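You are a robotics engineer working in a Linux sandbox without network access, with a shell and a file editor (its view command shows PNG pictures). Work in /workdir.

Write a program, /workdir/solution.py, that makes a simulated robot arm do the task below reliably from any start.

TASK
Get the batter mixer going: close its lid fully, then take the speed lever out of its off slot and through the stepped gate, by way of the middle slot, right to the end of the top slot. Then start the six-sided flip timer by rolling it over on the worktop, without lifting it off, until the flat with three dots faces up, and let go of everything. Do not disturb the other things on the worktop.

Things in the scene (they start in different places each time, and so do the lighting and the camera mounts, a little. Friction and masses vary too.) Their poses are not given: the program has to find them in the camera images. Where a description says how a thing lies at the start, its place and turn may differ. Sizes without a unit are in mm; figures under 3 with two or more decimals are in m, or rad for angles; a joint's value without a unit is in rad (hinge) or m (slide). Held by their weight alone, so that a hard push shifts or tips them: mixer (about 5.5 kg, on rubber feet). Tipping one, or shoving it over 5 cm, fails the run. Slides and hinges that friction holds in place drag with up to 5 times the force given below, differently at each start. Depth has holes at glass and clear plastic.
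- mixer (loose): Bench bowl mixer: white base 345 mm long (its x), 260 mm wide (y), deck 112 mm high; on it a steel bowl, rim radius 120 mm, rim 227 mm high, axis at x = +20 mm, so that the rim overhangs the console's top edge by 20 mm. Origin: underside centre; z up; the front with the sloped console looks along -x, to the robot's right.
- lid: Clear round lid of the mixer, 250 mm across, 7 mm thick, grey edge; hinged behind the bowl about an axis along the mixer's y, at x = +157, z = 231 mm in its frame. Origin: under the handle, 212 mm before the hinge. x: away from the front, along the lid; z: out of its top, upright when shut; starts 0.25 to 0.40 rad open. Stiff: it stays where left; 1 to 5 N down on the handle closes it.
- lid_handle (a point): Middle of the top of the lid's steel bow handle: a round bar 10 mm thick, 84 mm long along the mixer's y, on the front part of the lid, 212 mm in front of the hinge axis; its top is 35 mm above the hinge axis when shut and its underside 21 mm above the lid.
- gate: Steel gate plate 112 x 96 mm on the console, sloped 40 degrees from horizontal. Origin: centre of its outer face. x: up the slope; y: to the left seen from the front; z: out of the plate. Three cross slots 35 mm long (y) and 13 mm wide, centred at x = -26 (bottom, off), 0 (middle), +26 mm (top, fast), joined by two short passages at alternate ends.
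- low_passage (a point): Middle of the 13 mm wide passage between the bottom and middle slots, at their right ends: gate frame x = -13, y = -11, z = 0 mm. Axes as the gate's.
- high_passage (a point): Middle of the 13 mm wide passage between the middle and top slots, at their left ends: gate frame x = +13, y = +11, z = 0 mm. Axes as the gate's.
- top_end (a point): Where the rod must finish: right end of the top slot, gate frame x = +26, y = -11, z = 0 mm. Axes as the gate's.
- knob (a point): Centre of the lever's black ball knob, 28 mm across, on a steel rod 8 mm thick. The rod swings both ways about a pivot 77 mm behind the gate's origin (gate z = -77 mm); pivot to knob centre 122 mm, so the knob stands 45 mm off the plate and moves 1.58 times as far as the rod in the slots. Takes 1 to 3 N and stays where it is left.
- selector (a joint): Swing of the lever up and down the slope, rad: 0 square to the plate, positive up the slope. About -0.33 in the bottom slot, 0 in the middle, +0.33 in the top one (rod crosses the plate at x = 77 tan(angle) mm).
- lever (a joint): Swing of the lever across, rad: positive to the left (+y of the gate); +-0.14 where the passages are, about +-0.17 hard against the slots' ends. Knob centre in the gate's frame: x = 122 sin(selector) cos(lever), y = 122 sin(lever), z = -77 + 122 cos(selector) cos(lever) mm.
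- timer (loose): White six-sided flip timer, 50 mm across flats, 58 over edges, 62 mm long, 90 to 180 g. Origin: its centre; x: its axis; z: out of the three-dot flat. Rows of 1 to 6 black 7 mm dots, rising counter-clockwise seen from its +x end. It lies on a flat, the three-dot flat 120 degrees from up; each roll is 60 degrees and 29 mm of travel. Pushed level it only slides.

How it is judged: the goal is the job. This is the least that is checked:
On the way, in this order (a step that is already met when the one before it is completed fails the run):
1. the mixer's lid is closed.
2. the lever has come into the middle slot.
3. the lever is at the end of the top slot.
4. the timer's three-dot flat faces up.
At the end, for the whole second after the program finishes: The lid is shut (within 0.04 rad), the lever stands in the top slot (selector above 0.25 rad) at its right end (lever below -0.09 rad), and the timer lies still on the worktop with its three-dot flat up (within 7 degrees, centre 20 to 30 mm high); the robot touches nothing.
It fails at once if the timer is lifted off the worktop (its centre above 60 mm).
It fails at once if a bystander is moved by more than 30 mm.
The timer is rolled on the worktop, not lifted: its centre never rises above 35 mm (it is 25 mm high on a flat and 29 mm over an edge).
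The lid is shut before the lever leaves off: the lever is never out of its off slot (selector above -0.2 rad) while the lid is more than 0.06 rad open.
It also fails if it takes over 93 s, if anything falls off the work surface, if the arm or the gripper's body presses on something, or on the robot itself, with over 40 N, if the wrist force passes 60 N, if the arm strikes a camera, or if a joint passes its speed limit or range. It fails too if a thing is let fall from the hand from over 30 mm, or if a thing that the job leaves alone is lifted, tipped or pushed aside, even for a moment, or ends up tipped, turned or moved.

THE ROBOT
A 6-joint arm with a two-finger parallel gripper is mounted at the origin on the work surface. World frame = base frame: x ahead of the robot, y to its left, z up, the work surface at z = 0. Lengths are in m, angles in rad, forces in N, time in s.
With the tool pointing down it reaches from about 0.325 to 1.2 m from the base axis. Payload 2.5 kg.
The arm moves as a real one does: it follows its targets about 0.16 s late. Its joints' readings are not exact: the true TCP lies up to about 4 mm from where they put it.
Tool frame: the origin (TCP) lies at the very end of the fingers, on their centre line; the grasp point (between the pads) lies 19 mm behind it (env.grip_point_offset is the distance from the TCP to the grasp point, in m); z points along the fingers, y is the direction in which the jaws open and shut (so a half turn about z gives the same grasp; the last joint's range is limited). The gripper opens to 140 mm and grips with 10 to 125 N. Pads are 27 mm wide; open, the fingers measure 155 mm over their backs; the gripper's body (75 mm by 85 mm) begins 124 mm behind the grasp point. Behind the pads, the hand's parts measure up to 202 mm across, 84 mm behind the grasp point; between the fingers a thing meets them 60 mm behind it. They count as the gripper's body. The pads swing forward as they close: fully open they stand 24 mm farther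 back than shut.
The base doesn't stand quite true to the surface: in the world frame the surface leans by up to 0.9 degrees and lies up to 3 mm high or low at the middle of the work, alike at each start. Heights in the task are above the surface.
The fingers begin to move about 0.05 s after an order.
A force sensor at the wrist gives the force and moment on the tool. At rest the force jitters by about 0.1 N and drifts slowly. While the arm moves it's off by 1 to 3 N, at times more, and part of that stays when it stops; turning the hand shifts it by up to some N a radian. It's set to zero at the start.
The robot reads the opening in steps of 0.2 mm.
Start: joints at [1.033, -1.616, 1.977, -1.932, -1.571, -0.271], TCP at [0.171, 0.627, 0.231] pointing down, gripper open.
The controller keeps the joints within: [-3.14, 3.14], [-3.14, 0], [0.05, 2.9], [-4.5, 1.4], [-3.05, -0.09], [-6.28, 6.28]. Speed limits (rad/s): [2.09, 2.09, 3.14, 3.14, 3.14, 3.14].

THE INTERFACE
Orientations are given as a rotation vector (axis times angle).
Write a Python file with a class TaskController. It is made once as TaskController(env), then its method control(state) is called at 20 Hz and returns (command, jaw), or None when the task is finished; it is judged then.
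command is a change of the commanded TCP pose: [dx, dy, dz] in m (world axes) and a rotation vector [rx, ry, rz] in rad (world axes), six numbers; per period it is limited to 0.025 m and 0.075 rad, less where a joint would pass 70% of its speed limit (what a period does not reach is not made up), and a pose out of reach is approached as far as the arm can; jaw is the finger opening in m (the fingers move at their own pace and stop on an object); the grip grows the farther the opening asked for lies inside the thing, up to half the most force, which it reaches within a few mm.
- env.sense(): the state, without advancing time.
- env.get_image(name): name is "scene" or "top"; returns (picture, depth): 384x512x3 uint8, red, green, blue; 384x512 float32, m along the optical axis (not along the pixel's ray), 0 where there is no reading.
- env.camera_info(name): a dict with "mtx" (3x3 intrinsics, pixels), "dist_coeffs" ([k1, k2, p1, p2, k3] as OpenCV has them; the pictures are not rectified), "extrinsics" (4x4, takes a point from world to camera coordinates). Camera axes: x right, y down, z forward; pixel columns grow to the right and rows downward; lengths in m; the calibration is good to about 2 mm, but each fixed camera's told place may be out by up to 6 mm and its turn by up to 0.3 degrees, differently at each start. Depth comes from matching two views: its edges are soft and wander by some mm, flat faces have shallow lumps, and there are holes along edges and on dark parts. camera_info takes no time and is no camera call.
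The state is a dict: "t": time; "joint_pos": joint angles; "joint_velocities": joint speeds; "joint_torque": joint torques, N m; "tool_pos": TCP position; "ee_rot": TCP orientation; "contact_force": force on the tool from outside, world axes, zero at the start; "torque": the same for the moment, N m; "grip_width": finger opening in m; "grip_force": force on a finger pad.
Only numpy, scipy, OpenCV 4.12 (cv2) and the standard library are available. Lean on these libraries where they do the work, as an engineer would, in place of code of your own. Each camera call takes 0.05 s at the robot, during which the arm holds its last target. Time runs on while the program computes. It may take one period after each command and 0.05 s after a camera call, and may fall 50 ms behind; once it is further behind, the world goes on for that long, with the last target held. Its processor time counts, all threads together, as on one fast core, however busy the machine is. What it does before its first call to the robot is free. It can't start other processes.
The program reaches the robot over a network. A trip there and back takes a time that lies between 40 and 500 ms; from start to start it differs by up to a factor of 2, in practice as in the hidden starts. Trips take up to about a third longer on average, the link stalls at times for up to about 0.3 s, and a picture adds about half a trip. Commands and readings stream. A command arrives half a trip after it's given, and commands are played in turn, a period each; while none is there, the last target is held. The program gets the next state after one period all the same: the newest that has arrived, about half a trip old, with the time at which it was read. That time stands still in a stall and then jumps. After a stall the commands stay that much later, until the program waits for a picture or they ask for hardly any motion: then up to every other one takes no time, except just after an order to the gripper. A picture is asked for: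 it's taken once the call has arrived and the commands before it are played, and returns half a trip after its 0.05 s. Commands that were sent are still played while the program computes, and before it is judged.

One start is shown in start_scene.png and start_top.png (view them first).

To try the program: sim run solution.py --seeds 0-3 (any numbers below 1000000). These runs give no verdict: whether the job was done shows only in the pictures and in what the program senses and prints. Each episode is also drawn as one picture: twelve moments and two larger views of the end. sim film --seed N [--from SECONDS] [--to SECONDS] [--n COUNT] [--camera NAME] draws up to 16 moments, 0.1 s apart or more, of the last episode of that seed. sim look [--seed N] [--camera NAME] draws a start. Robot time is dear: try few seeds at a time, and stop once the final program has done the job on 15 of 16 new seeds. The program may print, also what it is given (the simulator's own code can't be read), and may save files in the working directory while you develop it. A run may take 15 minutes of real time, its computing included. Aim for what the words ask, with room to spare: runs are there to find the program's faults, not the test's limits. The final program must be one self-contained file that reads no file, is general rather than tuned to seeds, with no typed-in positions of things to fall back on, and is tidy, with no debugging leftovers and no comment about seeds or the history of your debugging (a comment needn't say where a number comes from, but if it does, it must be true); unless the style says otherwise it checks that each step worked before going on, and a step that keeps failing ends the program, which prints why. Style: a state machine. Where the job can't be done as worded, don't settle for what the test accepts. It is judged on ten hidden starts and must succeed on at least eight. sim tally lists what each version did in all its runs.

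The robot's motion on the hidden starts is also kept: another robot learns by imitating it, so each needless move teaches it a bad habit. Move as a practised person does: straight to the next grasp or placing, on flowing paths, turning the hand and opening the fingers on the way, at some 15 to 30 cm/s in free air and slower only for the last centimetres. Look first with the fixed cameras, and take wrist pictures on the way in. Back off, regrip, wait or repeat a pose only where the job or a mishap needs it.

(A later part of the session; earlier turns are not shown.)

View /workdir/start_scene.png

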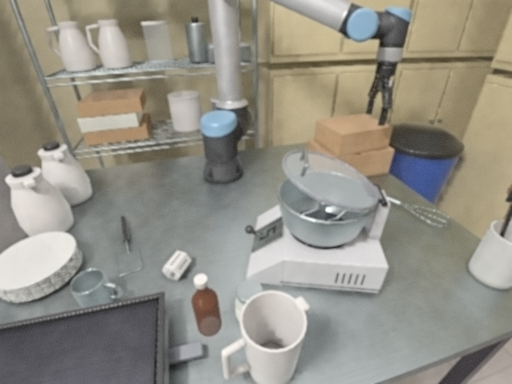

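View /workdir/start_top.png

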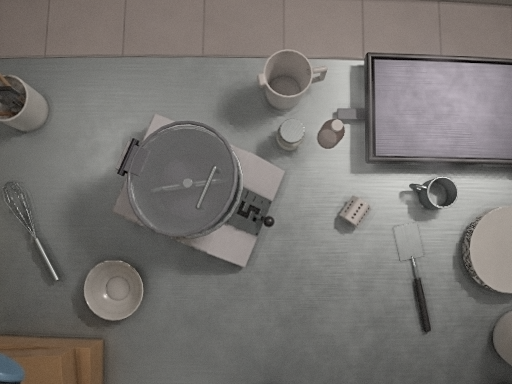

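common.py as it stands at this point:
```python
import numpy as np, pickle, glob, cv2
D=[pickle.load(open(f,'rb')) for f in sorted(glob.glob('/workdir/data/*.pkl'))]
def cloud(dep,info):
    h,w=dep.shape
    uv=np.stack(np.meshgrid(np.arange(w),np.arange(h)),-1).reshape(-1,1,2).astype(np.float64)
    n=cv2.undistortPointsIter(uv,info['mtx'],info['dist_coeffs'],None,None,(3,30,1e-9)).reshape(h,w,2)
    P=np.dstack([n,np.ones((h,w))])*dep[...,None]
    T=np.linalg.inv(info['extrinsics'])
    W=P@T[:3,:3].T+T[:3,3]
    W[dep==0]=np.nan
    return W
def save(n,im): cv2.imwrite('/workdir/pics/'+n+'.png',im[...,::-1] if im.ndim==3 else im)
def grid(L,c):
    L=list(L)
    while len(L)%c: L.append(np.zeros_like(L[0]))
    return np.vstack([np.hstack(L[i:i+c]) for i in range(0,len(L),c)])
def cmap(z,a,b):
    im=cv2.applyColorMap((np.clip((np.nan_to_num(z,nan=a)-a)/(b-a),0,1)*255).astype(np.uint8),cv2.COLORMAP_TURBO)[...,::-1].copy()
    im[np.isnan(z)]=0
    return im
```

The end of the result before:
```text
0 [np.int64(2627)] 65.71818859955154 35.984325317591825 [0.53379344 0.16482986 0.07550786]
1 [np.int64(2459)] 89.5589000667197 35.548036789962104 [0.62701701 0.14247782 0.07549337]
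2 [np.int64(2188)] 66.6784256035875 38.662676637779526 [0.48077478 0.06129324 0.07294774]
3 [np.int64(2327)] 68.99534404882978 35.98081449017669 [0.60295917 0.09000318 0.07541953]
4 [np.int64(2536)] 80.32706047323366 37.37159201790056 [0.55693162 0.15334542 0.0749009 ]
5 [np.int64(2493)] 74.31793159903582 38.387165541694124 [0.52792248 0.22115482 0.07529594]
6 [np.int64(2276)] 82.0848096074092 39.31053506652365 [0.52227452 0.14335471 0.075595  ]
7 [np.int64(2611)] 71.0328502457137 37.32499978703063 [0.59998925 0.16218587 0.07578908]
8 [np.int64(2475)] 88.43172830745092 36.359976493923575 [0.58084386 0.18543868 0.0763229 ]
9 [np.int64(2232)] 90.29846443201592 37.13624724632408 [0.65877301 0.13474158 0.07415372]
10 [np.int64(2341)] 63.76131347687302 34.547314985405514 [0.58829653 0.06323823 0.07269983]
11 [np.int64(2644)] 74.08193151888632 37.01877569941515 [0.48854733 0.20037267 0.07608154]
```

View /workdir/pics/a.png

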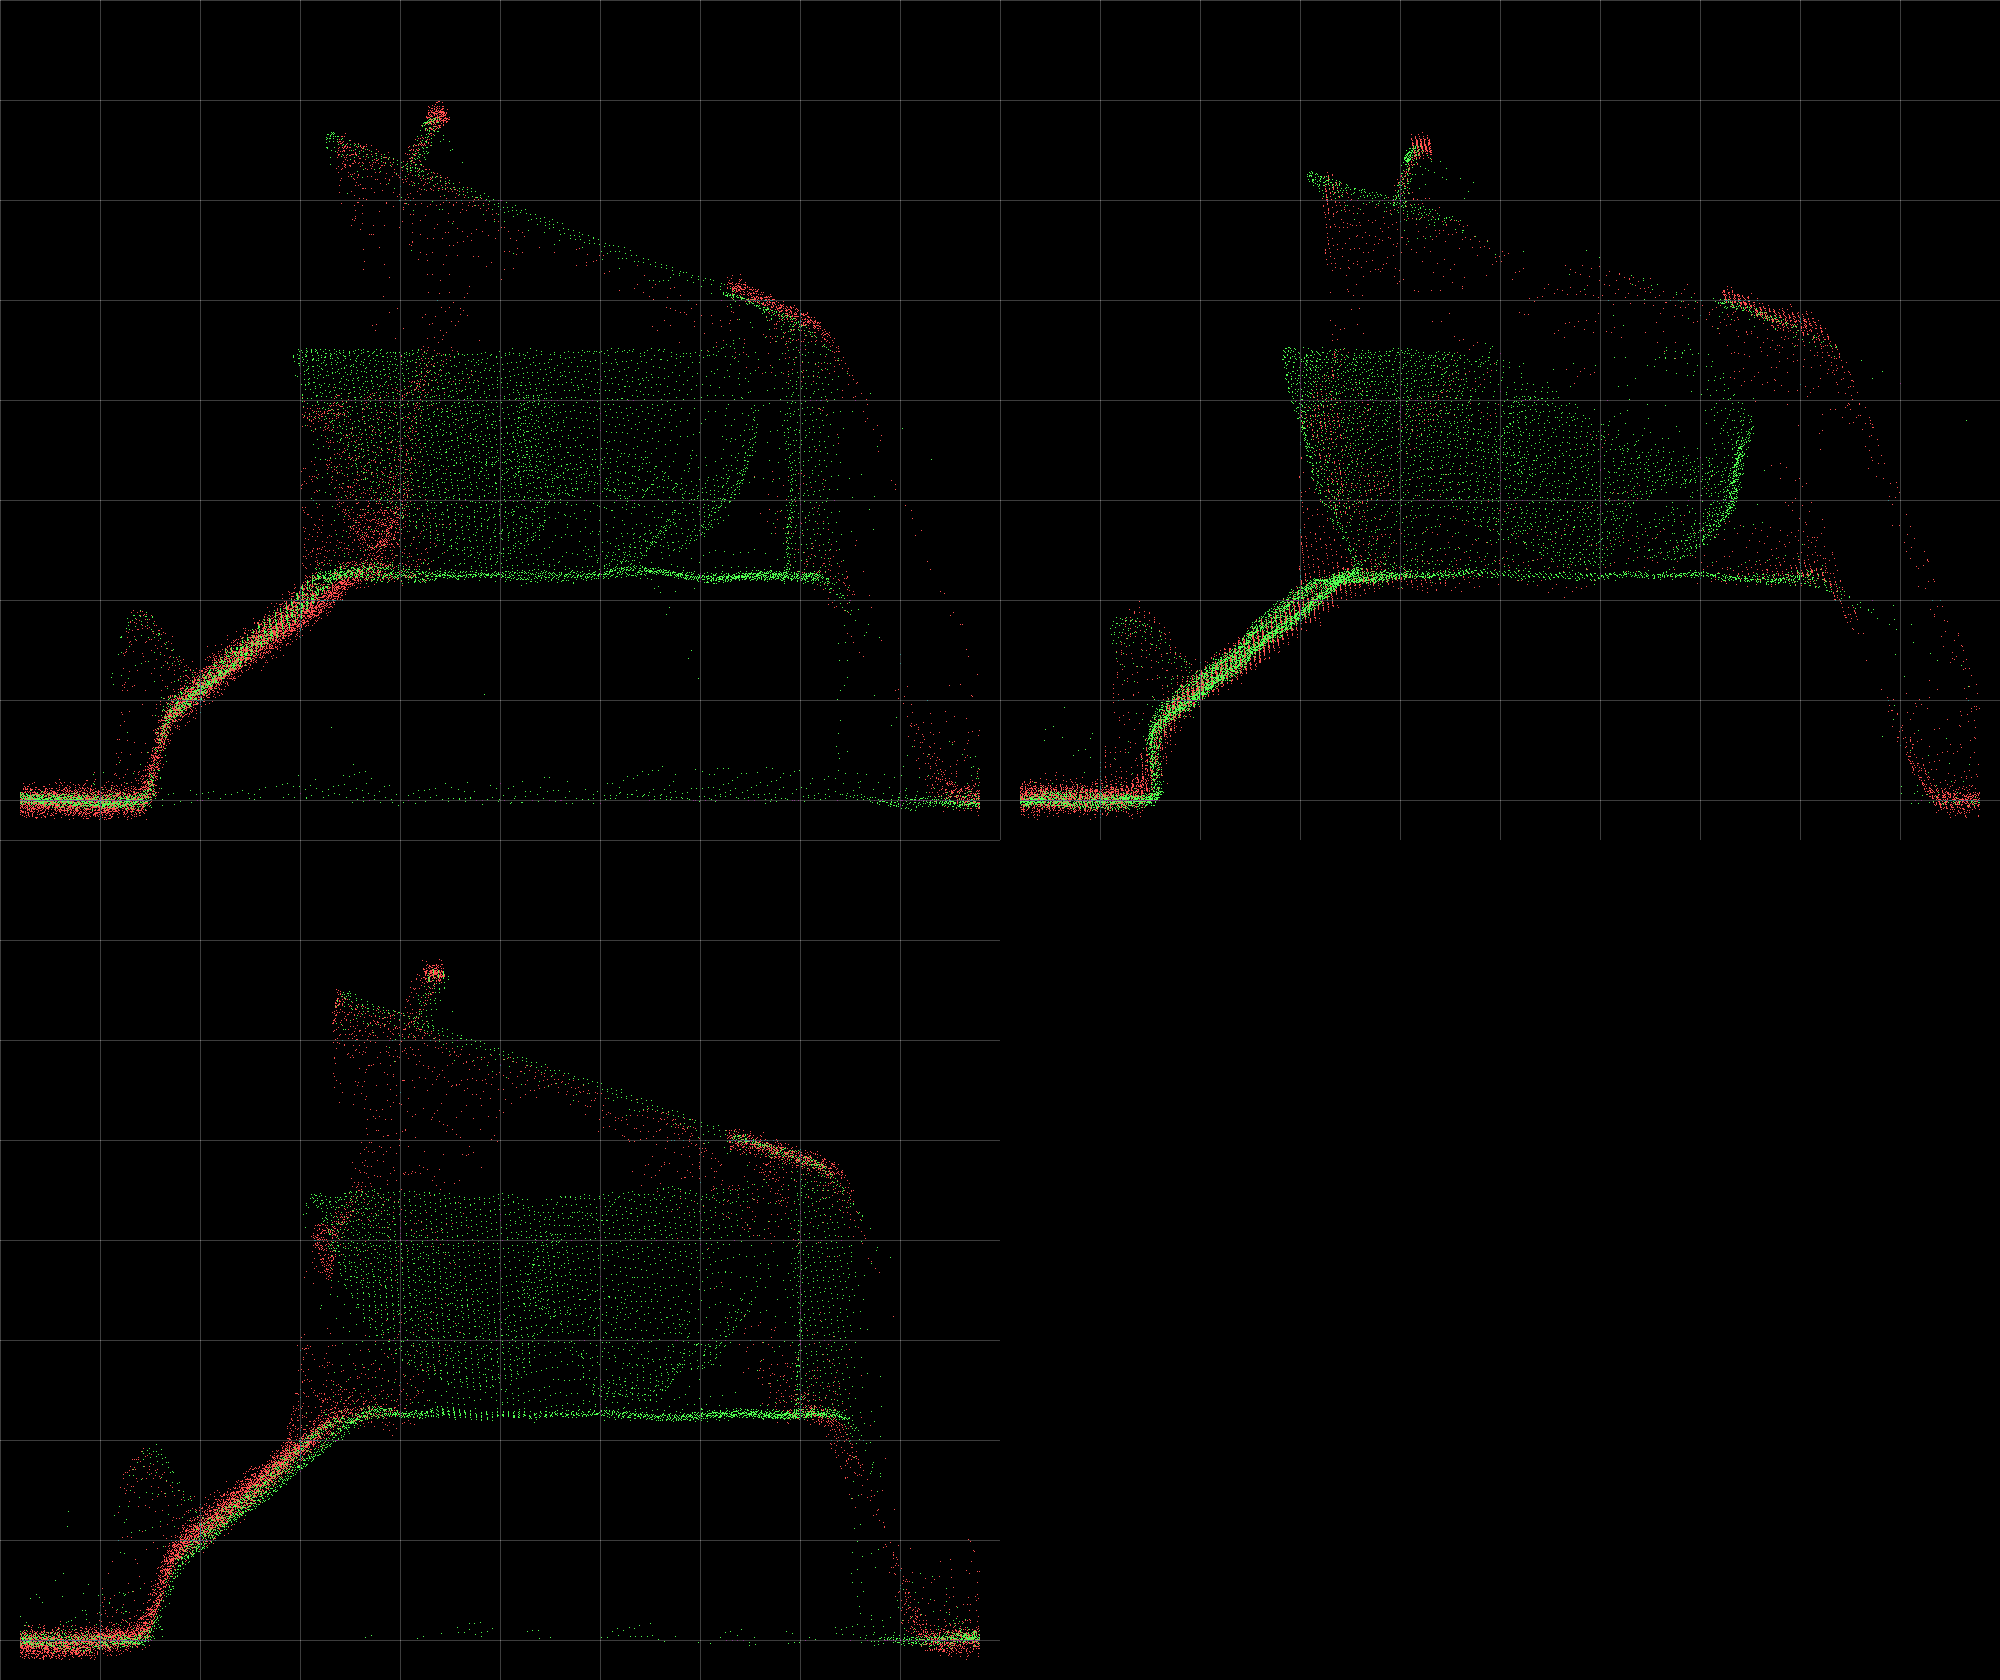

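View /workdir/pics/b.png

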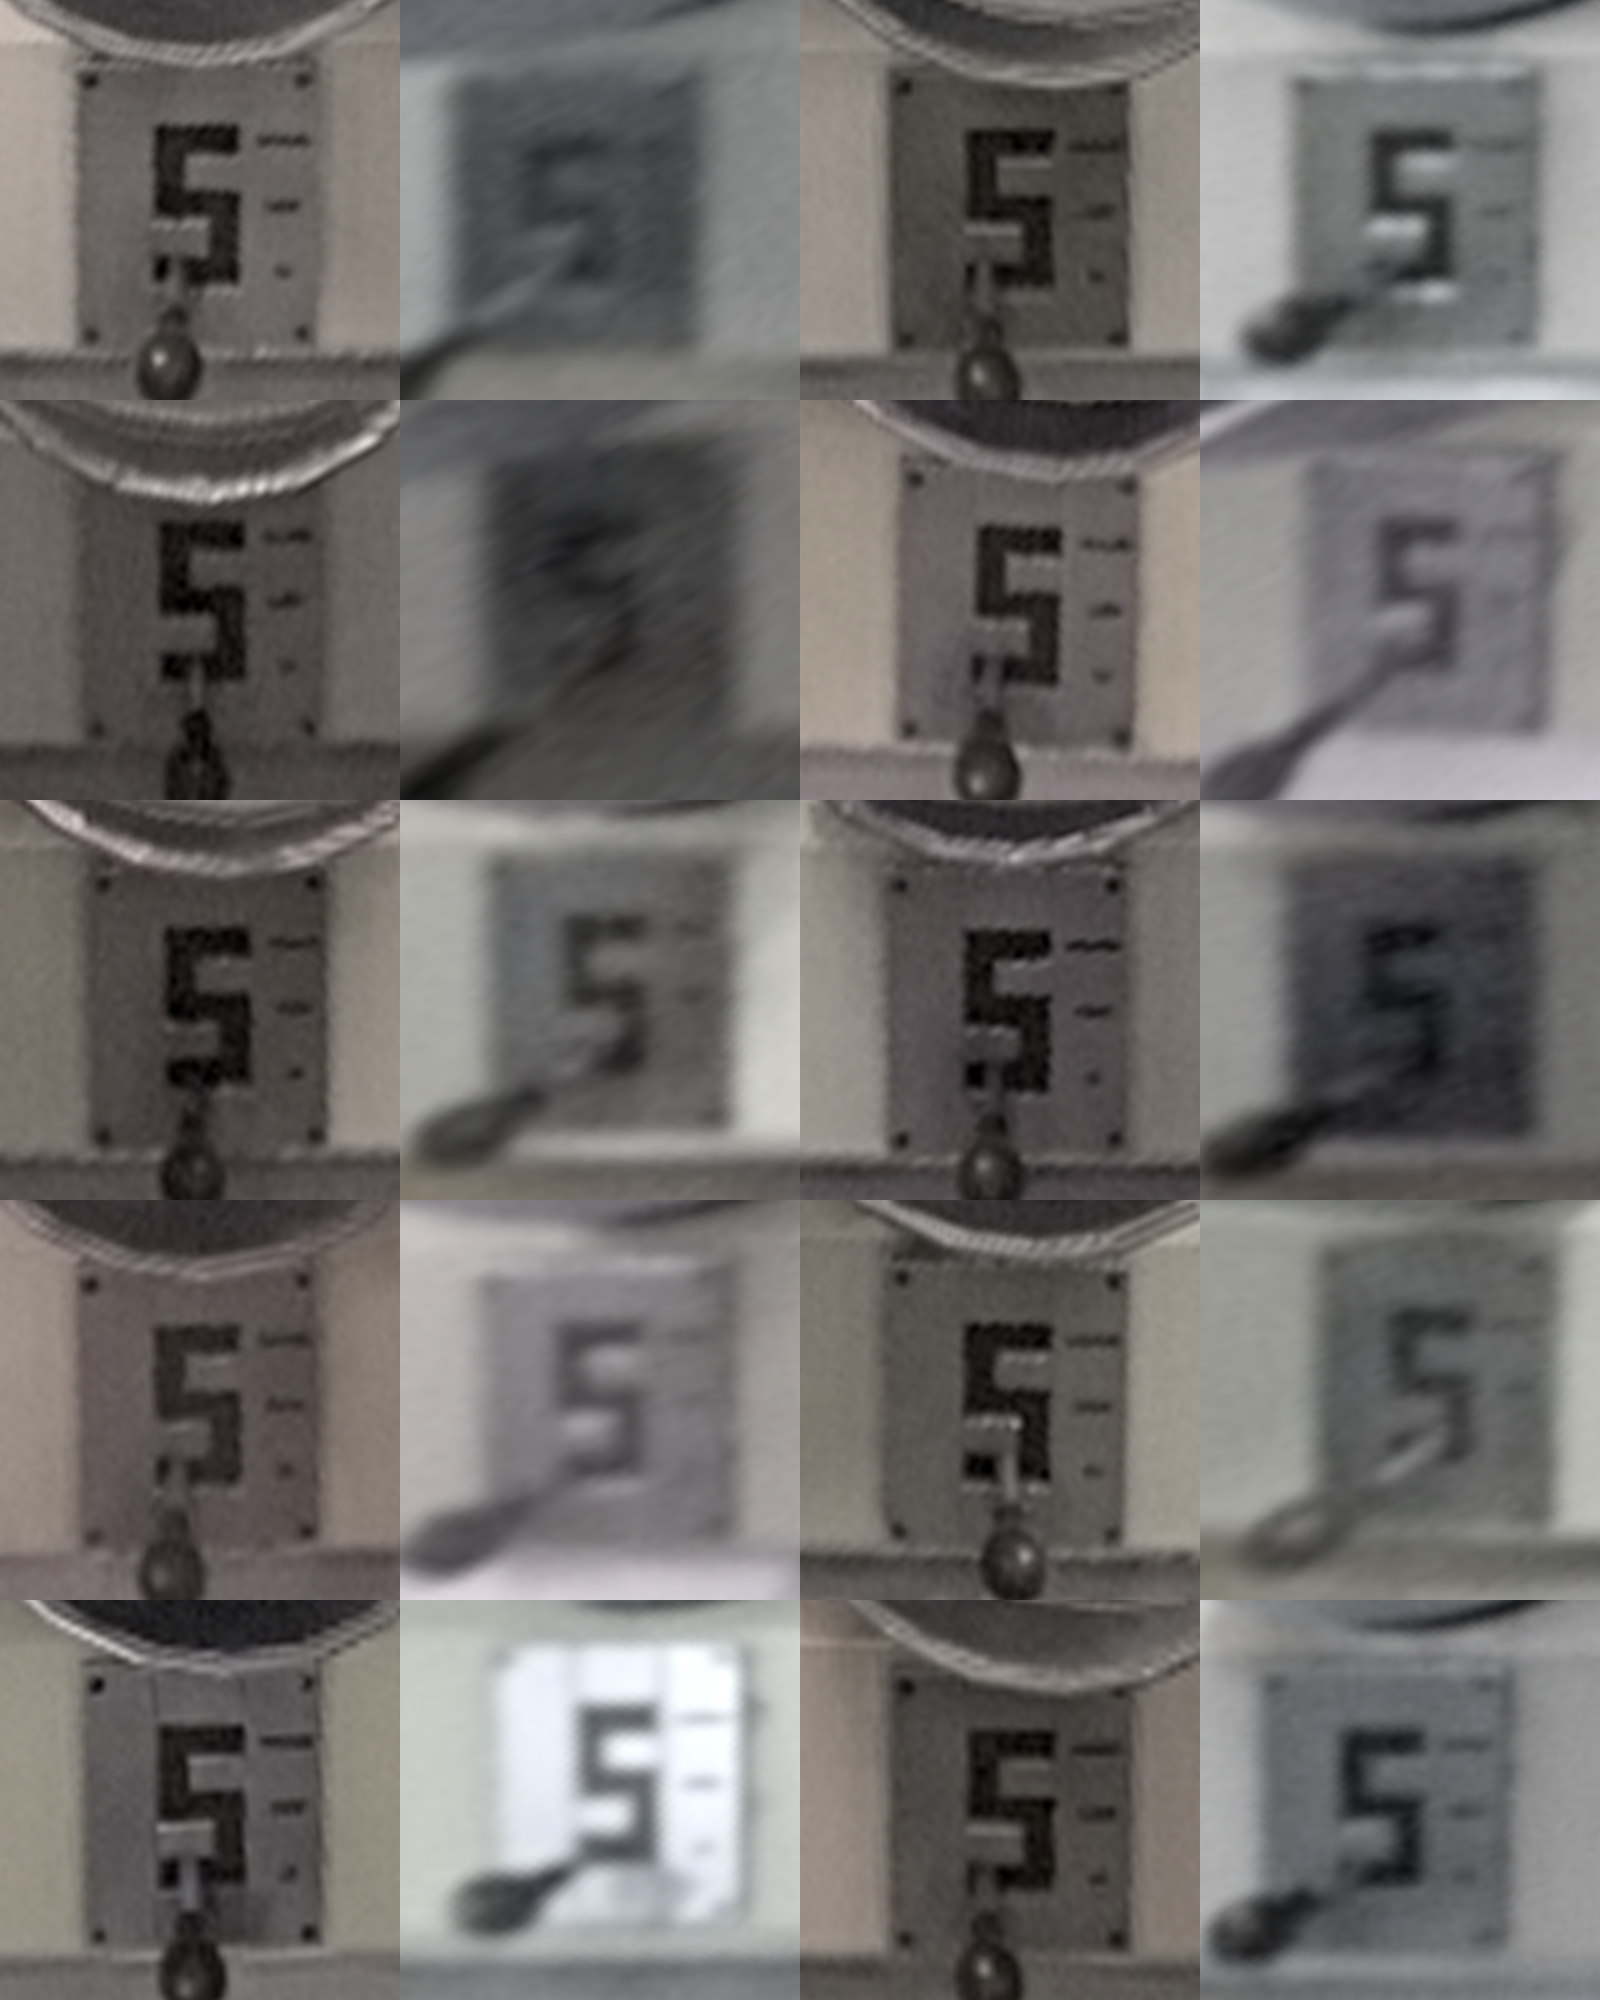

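```bash
cd /workdir; cat > vision.py <<'E'
"""Close a mixer's lid, shift its speed lever through the gate, and roll a flip timer to three.

The controller is a state machine (see TaskController).  Everything is planned in the bench
frame: the world frame levelled on the worktop.  Units are m, rad, N and s.
"""
import cv2
import numpy as np
from scipy import ndimage, optimize
from scipy.interpolate import CubicSpline
from scipy.spatial.transform import Rotation, Slerp

cv2.setNumThreads(1)

UP = np.array([0.0, 0.0, 1.0])

# Mixer, in its own frame.
BOWL_AXIS = np.array([0.020, 0.0])
HINGE = np.array([0.157, 0.0, 0.231])
HANDLE_REACH, HANDLE_RISE, HANDLE_RADIUS = 0.212, 0.035, 0.005
GATE_ORIGIN = np.array([-0.126, 0.0, 0.075])
GATE_SLOPE = np.radians(40)

# Gate and lever, in the gate's frame.
PIVOT = np.array([0.0, 0.0, -0.077])
LEVER_LENGTH = 0.122
KNOB_RADIUS = 0.014
SLOT_ANGLE, PASSAGE_ANGLE, END_ANGLE = 0.326, 0.14, 0.17

# Timer.
TIMER_LENGTH, TIMER_FLAT, TIMER_EDGE = 0.062, 0.025, 0.0289
DOT_PITCH, DOT_RADIUS = 0.0095, 0.0035
WANTED_DOTS = 3
ROLL = np.pi / 3


class StepFailed(Exception):
    """A step did not work; the message says why."""


def turn(axis, angle):
    return Rotation.from_euler(axis, angle)


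class Frame:
    """A rigid pose: calling it takes local points to the parent frame."""

    def __init__(self, pos, rot):
        self.pos, self.rot = np.array(pos, float), rot

    def __call__(self, points):
        return self.pos + np.asarray(points) @ self.rot.as_matrix().T

    def __mul__(self, other):
        return Frame(self(other.pos), self.rot * other.rot)

    def local(self, points):
        return (points - self.pos) @ self.rot.as_matrix()

    def axis(self, index):
        return self.rot.as_matrix()[:, index]


def flat_frame(x, y, yaw, z=0.0):
    return Frame([x, y, z], turn("z", yaw))


def gate_frame(mixer):
    return mixer * Frame(GATE_ORIGIN, turn("y", -GATE_SLOPE))


def knob_point(selector, lever):
    """The knob's centre in the gate's frame."""
    return PIVOT + LEVER_LENGTH * np.array(
        [np.sin(selector) * np.cos(lever), np.sin(lever), np.cos(selector) * np.cos(lever)])


def handle_point(opening):
    """The middle of the handle's top in the mixer's frame."""
    bar = turn("y", opening).apply([-HANDLE_REACH, 0.0, HANDLE_RISE - HANDLE_RADIUS])
    return HINGE + bar + HANDLE_RADIUS * UP


# ---------------------------------------------------------------------------- perception

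class Camera:
    """A fixed camera and its latest picture."""

    def __init__(self, env, name):
        info = env.camera_info(name)
        self.env, self.name = env, name
        self.mtx, self.dist = np.array(info["mtx"]), np.array(info["dist_coeffs"])
        to_world = np.linalg.inv(info["extrinsics"])
        self.pose = Frame(to_world[:3, 3], Rotation.from_matrix(to_world[:3, :3]))
        self.depth_scale = 1.0
        self.rays = self.grey = self.depth = None

    def snap(self):
        picture, self.depth = self.env.get_image(self.name)
        self.grey = cv2.cvtColor(picture, cv2.COLOR_RGB2GRAY).astype(np.float32)
        if self.rays is None:
            rows, cols = self.depth.shape
            pixels = np.dstack(np.meshgrid(np.arange(cols), np.arange(rows))).astype(np.float32)
            rays = cv2.undistortPoints(pixels.reshape(-1, 1, 2), self.mtx, self.dist)
            self.rays = np.dstack([rays.reshape(rows, cols, 2), np.ones((rows, cols))])

    def cloud(self):
        """One point a pixel; NaN where there is no depth."""
        depth = np.where(self.depth > 0, self.depth * self.depth_scale, np.nan)
        return self.pose(self.rays * depth[..., None])

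    def points(self):
        return self.cloud()[self.depth > 0]

    def sample(self, points):
        """The grey levels at which the camera sees these points."""
        local = self.pose.local(points).reshape(-1, 3)
        pixels = cv2.projectPoints(local, np.zeros(3), np.zeros(3), self.mtx, self.dist)[0]
        grey = ndimage.map_coordinates(self.grey, pixels[:, 0, ::-1].T, order=1, mode="nearest")
        return grey.reshape(points.shape[:-1])

    def worktop(self):
        """The worktop's normal, and its height at the middle of the work, as seen here."""
        points = self.points()[::7]
        points = points[(abs(points[:, 2]) < 0.03) & (np.hypot(*points[:, :2].T) < 1.0)]
        terms = np.c_[points[:, :2], np.ones(len(points))]
        inliers = np.ones(len(points), bool)
        for band in (0.015, 0.010, 0.007, 0.006):
            plane = np.linalg.lstsq(terms[inliers], points[inliers, 2], rcond=None)[0]
            inliers = abs(terms @ plane - points[:, 2]) < band
        normal = np.array([-plane[0], -plane[1], 1.0])
        return normal / np.linalg.norm(normal), points[inliers].mean(axis=0)


def level_cameras(top, scene):
    """Find the bench frame and put both cameras into it, each levelled on the worktop."""
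    planes = [camera.worktop() for camera in (top, scene)]
    normal = sum(n for n, _ in planes) / 2
    middle = sum(p for _, p in planes) / 2
    heights = [p[2] - (middle - p)[:2] @ n[:2] / n[2] for n, p in planes]
    middle[2] = 0.1 * heights[0] + 0.4 * heights[1]      # the rest of the weight is on z = 0
    bench = Frame(UP * (middle @ normal), Rotation.from_rotvec(np.cross(UP, normal)))
    for camera, (n, p) in zip((top, scene), planes):
        seen_height = (camera.pose.pos - p) @ n
        pos = bench.local(camera.pose.pos)
        pos[2] = (pos[2] + seen_height) / 2
        camera.depth_scale = pos[2] / seen_height
        camera.pose = Frame(pos, Rotation.from_rotvec(np.cross(n, UP)) * camera.pose.rot)
    return bench


def plane_grid(x_range, y_range, step):
    x, y = np.meshgrid(np.arange(*x_range, step), np.arange(*y_range, step), indexing="ij")
    return np.dstack([x, y, np.zeros_like(x)])


def soft(distance, blur=0.0012):
    """1 inside an outline, 0 outside, blurred as the top camera blurs it."""
    return 0.5 - 0.5 * np.tanh(distance / blur)


def box_distance(points, x, y, half_x, half_y):
    return np.maximum(abs(points[..., 0] - x) - half_x, abs(points[..., 1] - y) - half_y)


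def misfit(layers, grey):
    """What is left of the grey levels after mixing the layers to suit; its norm is 0 to 1."""
    mix = np.linalg.lstsq(layers, grey, rcond=None)[0]
    return (layers @ mix - grey) / (np.linalg.norm(grey - grey.mean()) + 1e-6)


def find_console(top):
    """A rough mixer pose from the largest face that slopes as the console does."""
    cloud = top.cloud()
    weight = cv2.GaussianBlur((top.depth > 0).astype(np.float32), (0, 0), 2)
    smooth = cv2.GaussianBlur(np.nan_to_num(cloud).astype(np.float32), (0, 0), 2)
    smooth /= np.maximum(weight, 1e-3)[..., None]
    normal = np.cross(np.gradient(smooth, axis=0), np.gradient(smooth, axis=1))
    slope = np.arctan2(np.hypot(normal[..., 0], normal[..., 1]), abs(normal[..., 2]))
    face = (abs(slope - GATE_SLOPE) < 0.25) & (abs(cloud[..., 2] - GATE_ORIGIN[2]) < 0.03)
    face = cv2.morphologyEx(face.astype(np.uint8), cv2.MORPH_OPEN, np.ones((7, 7)))
    labels, _ = ndimage.label(face)
    sizes = np.bincount(labels.ravel(), minlength=2)[1:]
    if sizes.max() < 500:
        raise StepFailed("the mixer's console is not in view")
    points = cloud[labels == 1 + sizes.argmax()]
    plane = np.linalg.lstsq(np.c_[points[:, :2], np.ones(len(points))], points[:, 2], rcond=None)[0]
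    yaw = np.arctan2(plane[1], plane[0])
    return flat_frame(*points.mean(axis=0)[:2], yaw) * flat_frame(-GATE_ORIGIN[0], 0.0, 0.0)


def find_mixer(top):
    """The mixer's pose, from the outline of the gate plate and its slots."""
    step = 0.0015
    grid = plane_grid((-0.045, 0.043), (-0.063, 0.064), step)
    slots = [box_distance(grid, x, 0.0, 0.0065, 0.0175) for x in (-0.026, 0.0, 0.026)]
    slots += [box_distance(grid, x, y, 0.013, 0.0065) for x, y in ((-0.013, -0.011), (0.013, 0.011))]
    slots, plate = soft(np.min(slots, axis=0)), soft(abs(grid[..., 1]) - 0.048)
    clear_of_rod = (grid[..., 0] > -0.017) | (abs(grid[..., 1]) > 0.030)
    layers = np.dstack([slots, plate, np.ones_like(plate), grid[..., 0], grid[..., 1]])[clear_of_rod]

    mixer = find_console(top)
    wide = plane_grid((-0.075, 0.073), (-0.108, 0.109), step)
    view = np.log(top.sample(gate_frame(mixer)(wide)) + 10).astype(np.float32)
    centre = np.s_[:, 20:-20]
    score = cv2.matchTemplate(view, -slots[centre].astype(np.float32), cv2.TM_CCOEFF_NORMED)
    found = wide[np.unravel_index(score.argmax(), score.shape)] - grid[centre][0, 0]
    mixer = mixer * flat_frame(found[0] * np.cos(GATE_SLOPE), found[1], 0.0)

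    def moved(shift):
        about_gate = flat_frame(GATE_ORIGIN[0] + shift[0], shift[1], shift[2])
        return mixer * about_gate * flat_frame(-GATE_ORIGIN[0], 0.0, 0.0)

    points = grid[clear_of_rod]
    fit = optimize.least_squares(
        lambda p: misfit(layers, np.log(top.sample(gate_frame(moved(p - 1))(points)) + 10)),
        np.ones(3), x_scale=[0.001, 0.001, 0.02], diff_step=[2e-4, 2e-4, 4e-3], max_nfev=15)
    if np.linalg.norm(fit.fun) > 0.6:
        raise StepFailed("the gate plate was not recognised")
    find_mixer.q = np.linalg.norm(fit.fun)
    return moved(fit.x - 1)


def find_lever(top, mixer, selectors):
    """The lever's (selector, lever) angles: where the picture best shows a dark ball."""
    gate = gate_frame(mixer)
    around = np.linspace(0, 2 * np.pi, 24, endpoint=False)
    ring = np.c_[np.cos(around), np.sin(around), np.zeros_like(around)]
    angles = np.array([(s, v) for s in selectors for v in np.arange(-0.18, 0.181, 0.008)])
    centres = gate(knob_point(*angles.T[..., None]).T)
    inside, outside = (np.log(top.sample(centres[:, None] + ring * (KNOB_RADIUS + margin)) + 10)
                       for margin in (-0.0025, 0.0025))
    contrast = np.clip(outside - inside, -0.3, 0.5).mean(axis=1)
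    best = contrast > contrast.max() - 0.02
    return angles[best].mean(axis=0), contrast.max()


def find_lid_opening(camera, mixer):
    """How far the lid is open: the angle at which most points lie on the handle's bar."""
    points = mixer.local(camera.points())
    points = points[(abs(points[:, 1]) < 0.035) & (points[:, 2] > HINGE[2])] - HINGE
    points = points[abs(np.hypot(points[:, 0], points[:, 2]) - np.hypot(HANDLE_REACH, HANDLE_RISE)) < 0.012]
    angles = np.arctan2(points[:, 2], -points[:, 0]) - np.arctan2(HANDLE_RISE, HANDLE_REACH)
    angles = angles[(angles > -0.06) & (angles < 0.8)]
    return (np.median(angles), len(angles)) if len(angles) >= 10 else None


def camera_disagreement(scene, mixer):
    """How far from `mixer` the scene camera puts it, going by the bowl and the base's side."""
    points = mixer.local(scene.points())
    eye = mixer.local(scene.pose.pos)
    out = points[:, :2] - BOWL_AXIS
    radius = np.hypot(*out.T)
    facing = out @ (eye[:2] - BOWL_AXIS) / radius / np.linalg.norm(eye[:2] - BOWL_AXIS)
    bowl = points[(abs(radius - 0.112) < 0.025) & (abs(points[:, 2] - 0.185) < 0.025) & (facing > 0.45)]
    side = points[(abs(points[:, 1] - np.sign(eye[1]) * 0.130) < 0.02)
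                  & (abs(points[:, 0] - 0.02) < 0.11) & (abs(points[:, 2] - 0.06) < 0.03)]
    if min(len(bowl), len(side)) < 200:
        return np.zeros(3)
    dy = np.median(side[:, 1]) - np.sign(eye[1]) * 0.130
    fit = optimize.least_squares(
        lambda p: np.hypot(*(bowl[:, :2] - BOWL_AXIS - [p[0], dy]).T) - p[1] - p[2] * (bowl[:, 2] - 0.185),
        [0.0, 0.112, 0.2], loss="soft_l1", f_scale=0.002)
    camera_disagreement.q = (len(bowl), len(side), fit.x[1:], np.polyfit(side[:, 0], side[:, 1], 1)[0])
    return mixer.rot.apply([fit.x[0], dy, 0.0])


def dot_row(points, count):
    """1 on the dots of a flat that has `count` of them, 0 beside them."""
    along = (np.arange(count) - (count - 1) / 2) * DOT_PITCH
    nearest = np.hypot(points[:, :1] - along, points[:, 1:2]).min(axis=1)
    return soft(nearest - DOT_RADIUS, 0.0015)


def timer_flat(timer, index):
    """The frame of the flat that lies `index` flats counter-clockwise from the top one."""
    return timer * Frame(np.zeros(3), turn("x", index * ROLL)) * Frame(TIMER_FLAT * UP, Rotation.identity())


def timer_candidates(top):
    """The middles of the free-standing things that are about the timer's size."""
    cloud = top.cloud()
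    height = cv2.medianBlur(np.nan_to_num(cloud[..., 2]).astype(np.float32), 3)
    labels, _ = ndimage.label(height > 1.2 * TIMER_FLAT)
    for index, window in enumerate(ndimage.find_objects(labels), 1):
        points = cloud[window][labels[window] == index]
        points = points[np.isfinite(points[:, 2])]
        if len(points) < 100:
            continue
        sides = cv2.minAreaRect(points[:, :2].astype(np.float32))[1]
        if 0.035 < min(sides) and max(sides) < 0.085 and abs(np.percentile(points[:, 2], 85) - 0.05) < 0.012:
            yield points[:, :2].mean(axis=0)


def read_timer(top, middle):
    """Fit rows of dots to a thing at `middle`.  Returns (misfit, pose, dots on top).

    The pose has z up, and x pointing so that the counts rise counter-clockwise about it.
    """
    flat = plane_grid((-0.0285, 0.029), (-0.009, 0.0091), 0.0015).reshape(-1, 3)
    shading = np.c_[np.ones(len(flat)), flat[:, :2]]
    rows = {count: dot_row(flat, count) for count in range(1, 7)}

    def darkness(pose, index):
        grey = top.sample(timer_flat(pose, index)(flat))
        return 1 - grey / np.percentile(grey, 75)

    # A coarse search over turn, place and count on the top flat.
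    shape = (len(np.unique(flat[:, 0])), -1)
    wide = plane_grid((-0.0405, 0.041), (-0.021, 0.0211), 0.0015)
    guesses = []
    for yaw in np.radians(np.arange(0, 180, 6)):
        pose = flat_frame(*middle, yaw, TIMER_FLAT)
        view = top.sample(timer_flat(pose, 0)(wide)).astype(np.float32)
        for count, row in rows.items():
            score = cv2.matchTemplate(view, -row.reshape(shape).astype(np.float32), cv2.TM_CCOEFF_NORMED)
            at = np.unravel_index(score.argmax(), score.shape)
            guesses.append((score.max(), count, yaw, pose(wide[at] - flat[0])))
    _, count, yaw, centre = max(guesses, key=lambda guess: guess[0])

    def error(p, flats):
        pose = flat_frame(*p, TIMER_FLAT)
        grey = [darkness(pose, index) for index in flats]
        return np.concatenate([misfit(np.c_[rows[(count + index - 1) % 6 + 1], shading], g)
                               for index, g in zip(flats, grey)])

    # Both ends are tried as +x; the neighbouring flats tell them apart.
    fits = []
    for end in (0.0, np.pi):
        start = np.array([*centre[:2], yaw + end])
        fit = optimize.least_squares(lambda p: error(start + p - 1, (-1, 0, 1)), np.ones(3), max_nfev=12,
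                                     x_scale=[0.001, 0.001, 0.04], diff_step=[2e-4, 2e-4, 8e-3])
        fits.append((np.linalg.norm(fit.fun) / np.sqrt(3), flat_frame(*(start + fit.x - 1), TIMER_FLAT), count))
    read_timer.q = [round(f[0], 2) for f in fits], np.round(np.linalg.norm(fit.fun.reshape(3, -1), axis=1), 2)
    return min(fits, key=lambda fit: fit[0])


def find_timer(top):
    """The timer's pose and the number of dots on top."""
    readings = [read_timer(top, middle) for middle in timer_candidates(top)]
    error, pose, count = min(readings, key=lambda reading: reading[0], default=(1.0, None, 0))
    if error > 0.8:
        raise StepFailed("the timer is not in view")
    return pose, count
E
sed -i 's|    return PIVOT + LEVER_LENGTH \* np.array(|    return PIVOT + LEVER_LENGTH * np.stack(|; s|np.cos(selector) \* np.cos(lever)\])|np.cos(selector) * np.cos(lever)], axis=-1)|; s|gate(knob_point(\*angles.T\[..., None\]).T)|gate(knob_point(*angles.T))|' vision.py
cat > t3.py <<'E'
from common import D,save,grid
from vision import *
import time
class Env:
    def __init__(s,d,k=0): s.d=d;s.k=k
    def camera_info(s,n): return s.d[n+'_info']
    def get_image(s,n): return s.d[n][s.k]
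G=[];T=[]
np.set_printoptions(precision=3,suppress=True,linewidth=200)
for i,d in enumerate(D):
    t0=time.time()
    e=Env(d);top=Camera(e,'top');sc=Camera(e,'scene');top.snap();sc.snap()
    b=level_cameras(top,sc);t1=time.time()
    m=find_mixer(top);t2=time.time()
    lv=find_lever(top,m,np.arange(-.42,-.24,.008))
    dis=camera_disagreement(sc,m);t3=time.time()
    tm,c=find_timer(top);t4=time.time()
    print(i,'mix',m.pos,round(m.rot.as_rotvec(degrees=True)[2],1),round(find_mixer.q,2),'lev',lv[0],round(lv[1],2),'lid',np.array([find_lid_opening(top,m),find_lid_opening(sc,m)]).ravel(),'dis',m.rot.inv().apply(dis)[:2]*1e3,camera_disagreement.q)
    print('   timer',tm.pos,round(tm.rot.as_rotvec(degrees=True)[2],1),c,read_timer.q,len(list(timer_candidates(top))),np.diff([t0,t1,t2,t3,t4]))
    g=plane_grid((-.1,.06),(-.08,.08),.0005); G.append(top.sample(gate_frame(m)(g)))
    g=plane_grid((-.04,.04),(-.016,.016),.00025); T.append(np.hstack([top.sample(timer_flat(tm,k)(g)) for k in (-1,0,1)])[:320,:320+64])
save('a',np.clip(grid(G,4)*1.5,0,255).astype(np.uint8));save('b',grid(T,4).astype(np.uint8))
E
OMP_NUM_THREADS=1 OPENBLAS_NUM_THREADS=1 python3 t3.py
```

View /workdir/pics/a.png

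View /workdir/pics/b.png

```text
0 mix [0.584 0.286 0.   ] 65.1 0.31 lev [-0.338  0.081] 0.39 lid [  0.367 173.      0.342  39.   ] dis [-5.415  4.841] (1005, 1286, array([0.114, 0.204]), np.float64(0.013792770285510939))
   timer [ 0.497 -0.137  0.025] 34.4 5 ([np.float64(0.4), np.float64(0.62)], array([0.7 , 0.31, 0.76])) 1 [0.223 0.343 0.12  0.525]
1 mix [0.634 0.277 0.   ] 89.3 0.28 lev [-0.372  0.114] 0.43 lid [  0.292 171.      0.243  38.   ] dis [-9.257 -2.726] (1213, 1031, array([0.115, 0.189]), np.float64(0.009843940747522116))
   timer [ 0.472 -0.133  0.025] 27.2 5 ([np.float64(0.41), np.float64(0.63)], array([0.71, 0.35, 0.75])) 1 [0.113 0.154 0.079 0.525]
2 mix [0.538 0.189 0.   ] 66.7 0.38 lev [-0.327  0.023] 0.45 lid [  0.332 179.      0.311  39.   ] dis [-3.38   1.928] (965, 1292, array([0.114, 0.179]), np.float64(-0.0022942903375706434))
   timer [ 0.47  -0.202  0.025] -2.5 5 ([np.float64(0.4), np.float64(0.65)], array([0.72, 0.41, 0.75])) 1 [0.116 0.237 0.079 0.536]
3 mix [0.659 0.207 0.   ] 67.3 0.27 lev [-0.351  0.115] 0.44 lid [  0.326 168.      0.331  64.   ] dis [ 1.579 -1.694] (1152, 1557, array([0.115, 0.183]), np.float64(0.006482119562987016))
   timer [ 0.544 -0.096  0.025] 35.5 5 ([np.float64(0.42), np.float64(0.62)], array([0.7 , 0.29, 0.76])) 1 [0.109 0.279 0.077 0.283]
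4 mix [0.585 0.277 0.   ] 80.1 0.3 lev [-0.356  0.066] 0.4 lid [  0.26  170.      0.246  50.   ] dis [0.442 3.61 ] (1007, 1115, array([0.114, 0.198]), np.float64(0.016317715196598654))
   timer [ 0.545 -0.117  0.025] -10.9 5 ([np.float64(0.63), np.float64(0.43)], array([0.34, 0.29, 0.59])) 1 [0.09  0.194 0.052 0.27 ]
5 mix [0.565 0.342 0.   ] 74.6 0.3 lev [-0.35   0.057] 0.37 lid [  0.259 179.      0.235  41.   ] dis [ 1.397 -1.295] (998, 1138, array([0.114, 0.189]), np.float64(0.006968982383581559))
   timer [ 0.481 -0.236  0.025] 6.1 5 ([np.float64(0.43), np.float64(0.6)], array([0.71, 0.33, 0.69])) 1 [0.097 0.153 0.067 0.321]
6 mix [0.542 0.268 0.   ] 82.5 0.27 lev [-0.348  0.092] 0.43 lid [  0.392 187.      0.364  33.   ] dis [-0.68  -1.689] (952, 1057, array([0.115, 0.161]), np.float64(0.012081695363622781))
   timer [ 0.477 -0.132  0.025] -34.7 5 ([np.float64(0.65), np.float64(0.43)], array([0.37, 0.25, 0.61])) 1 [0.098 0.286 0.075 0.315]
7 mix [0.65  0.283 0.   ] 69.6 0.31 lev [-0.345 -0.003] 0.38 lid [  0.285 174.      0.263  85.   ] dis [ 2.801 -6.224] (1321, 1534, array([0.114, 0.194]), np.float64(0.000922177577188051))
   timer [ 0.5   -0.148  0.025] -16.4 5 ([np.float64(0.62), np.float64(0.41)], array([0.35, 0.29, 0.54])) 1 [0.09  0.26  0.055 0.251]
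8 mix [0.591 0.311 0.   ] 88.5 0.28 lev [-0.362  0.057] 0.46 lid [  0.368 185.      0.367  22.   ] dis [ 4.871 -0.633] (1105, 1099, array([0.115, 0.185]), np.float64(0.009072315614675716))
   timer [ 0.509 -0.26   0.025] -24.6 5 ([np.float64(0.64), np.float64(0.44)], array([0.3 , 0.29, 0.64])) 1 [0.094 0.098 0.058 0.35 ]
9 mix [0.67  0.266 0.   ] 89.1 0.31 lev [-0.348  0.116] 0.43 lid [  0.347 171.      0.313 121.   ] dis [-7.051 11.728] (1214, 1105, array([0.114, 0.173]), np.float64(0.015263211273211034))
   timer [ 0.58  -0.259  0.025] -10.7 5 ([np.float64(0.67), np.float64(0.49)], array([0.29, 0.33, 0.74])) 3 [0.097 0.127 0.062 0.954]
10 mix [0.658 0.182 0.   ] 61.1 0.26 lev [-0.37   0.089] 0.38 lid [  0.318 173.      0.324  57.   ] dis [4.419 5.976] (1107, 1524, array([0.115, 0.183]), np.float64(0.024803680898161328))
   timer [ 0.55  -0.184  0.025] 23.8 5 ([np.float64(0.42), np.float64(0.62)], array([0.71, 0.34, 0.72])) 1 [0.092 0.233 0.078 0.368]
11 mix [0.522 0.32  0.   ] 72.7 0.29 lev [-0.334  0.006] 0.45 lid [  0.264 165.      0.235  53.   ] dis [-3.376 -4.089] (1018, 1218, array([0.114, 0.176]), np.float64(-0.00019288458402363695))
   timer [ 0.509 -0.154  0.025] -22.6 5 ([np.float64(0.59), np.float64(0.42)], array([0.4 , 0.27, 0.55])) 3 [0.112 0.27  0.081 1.136]
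```

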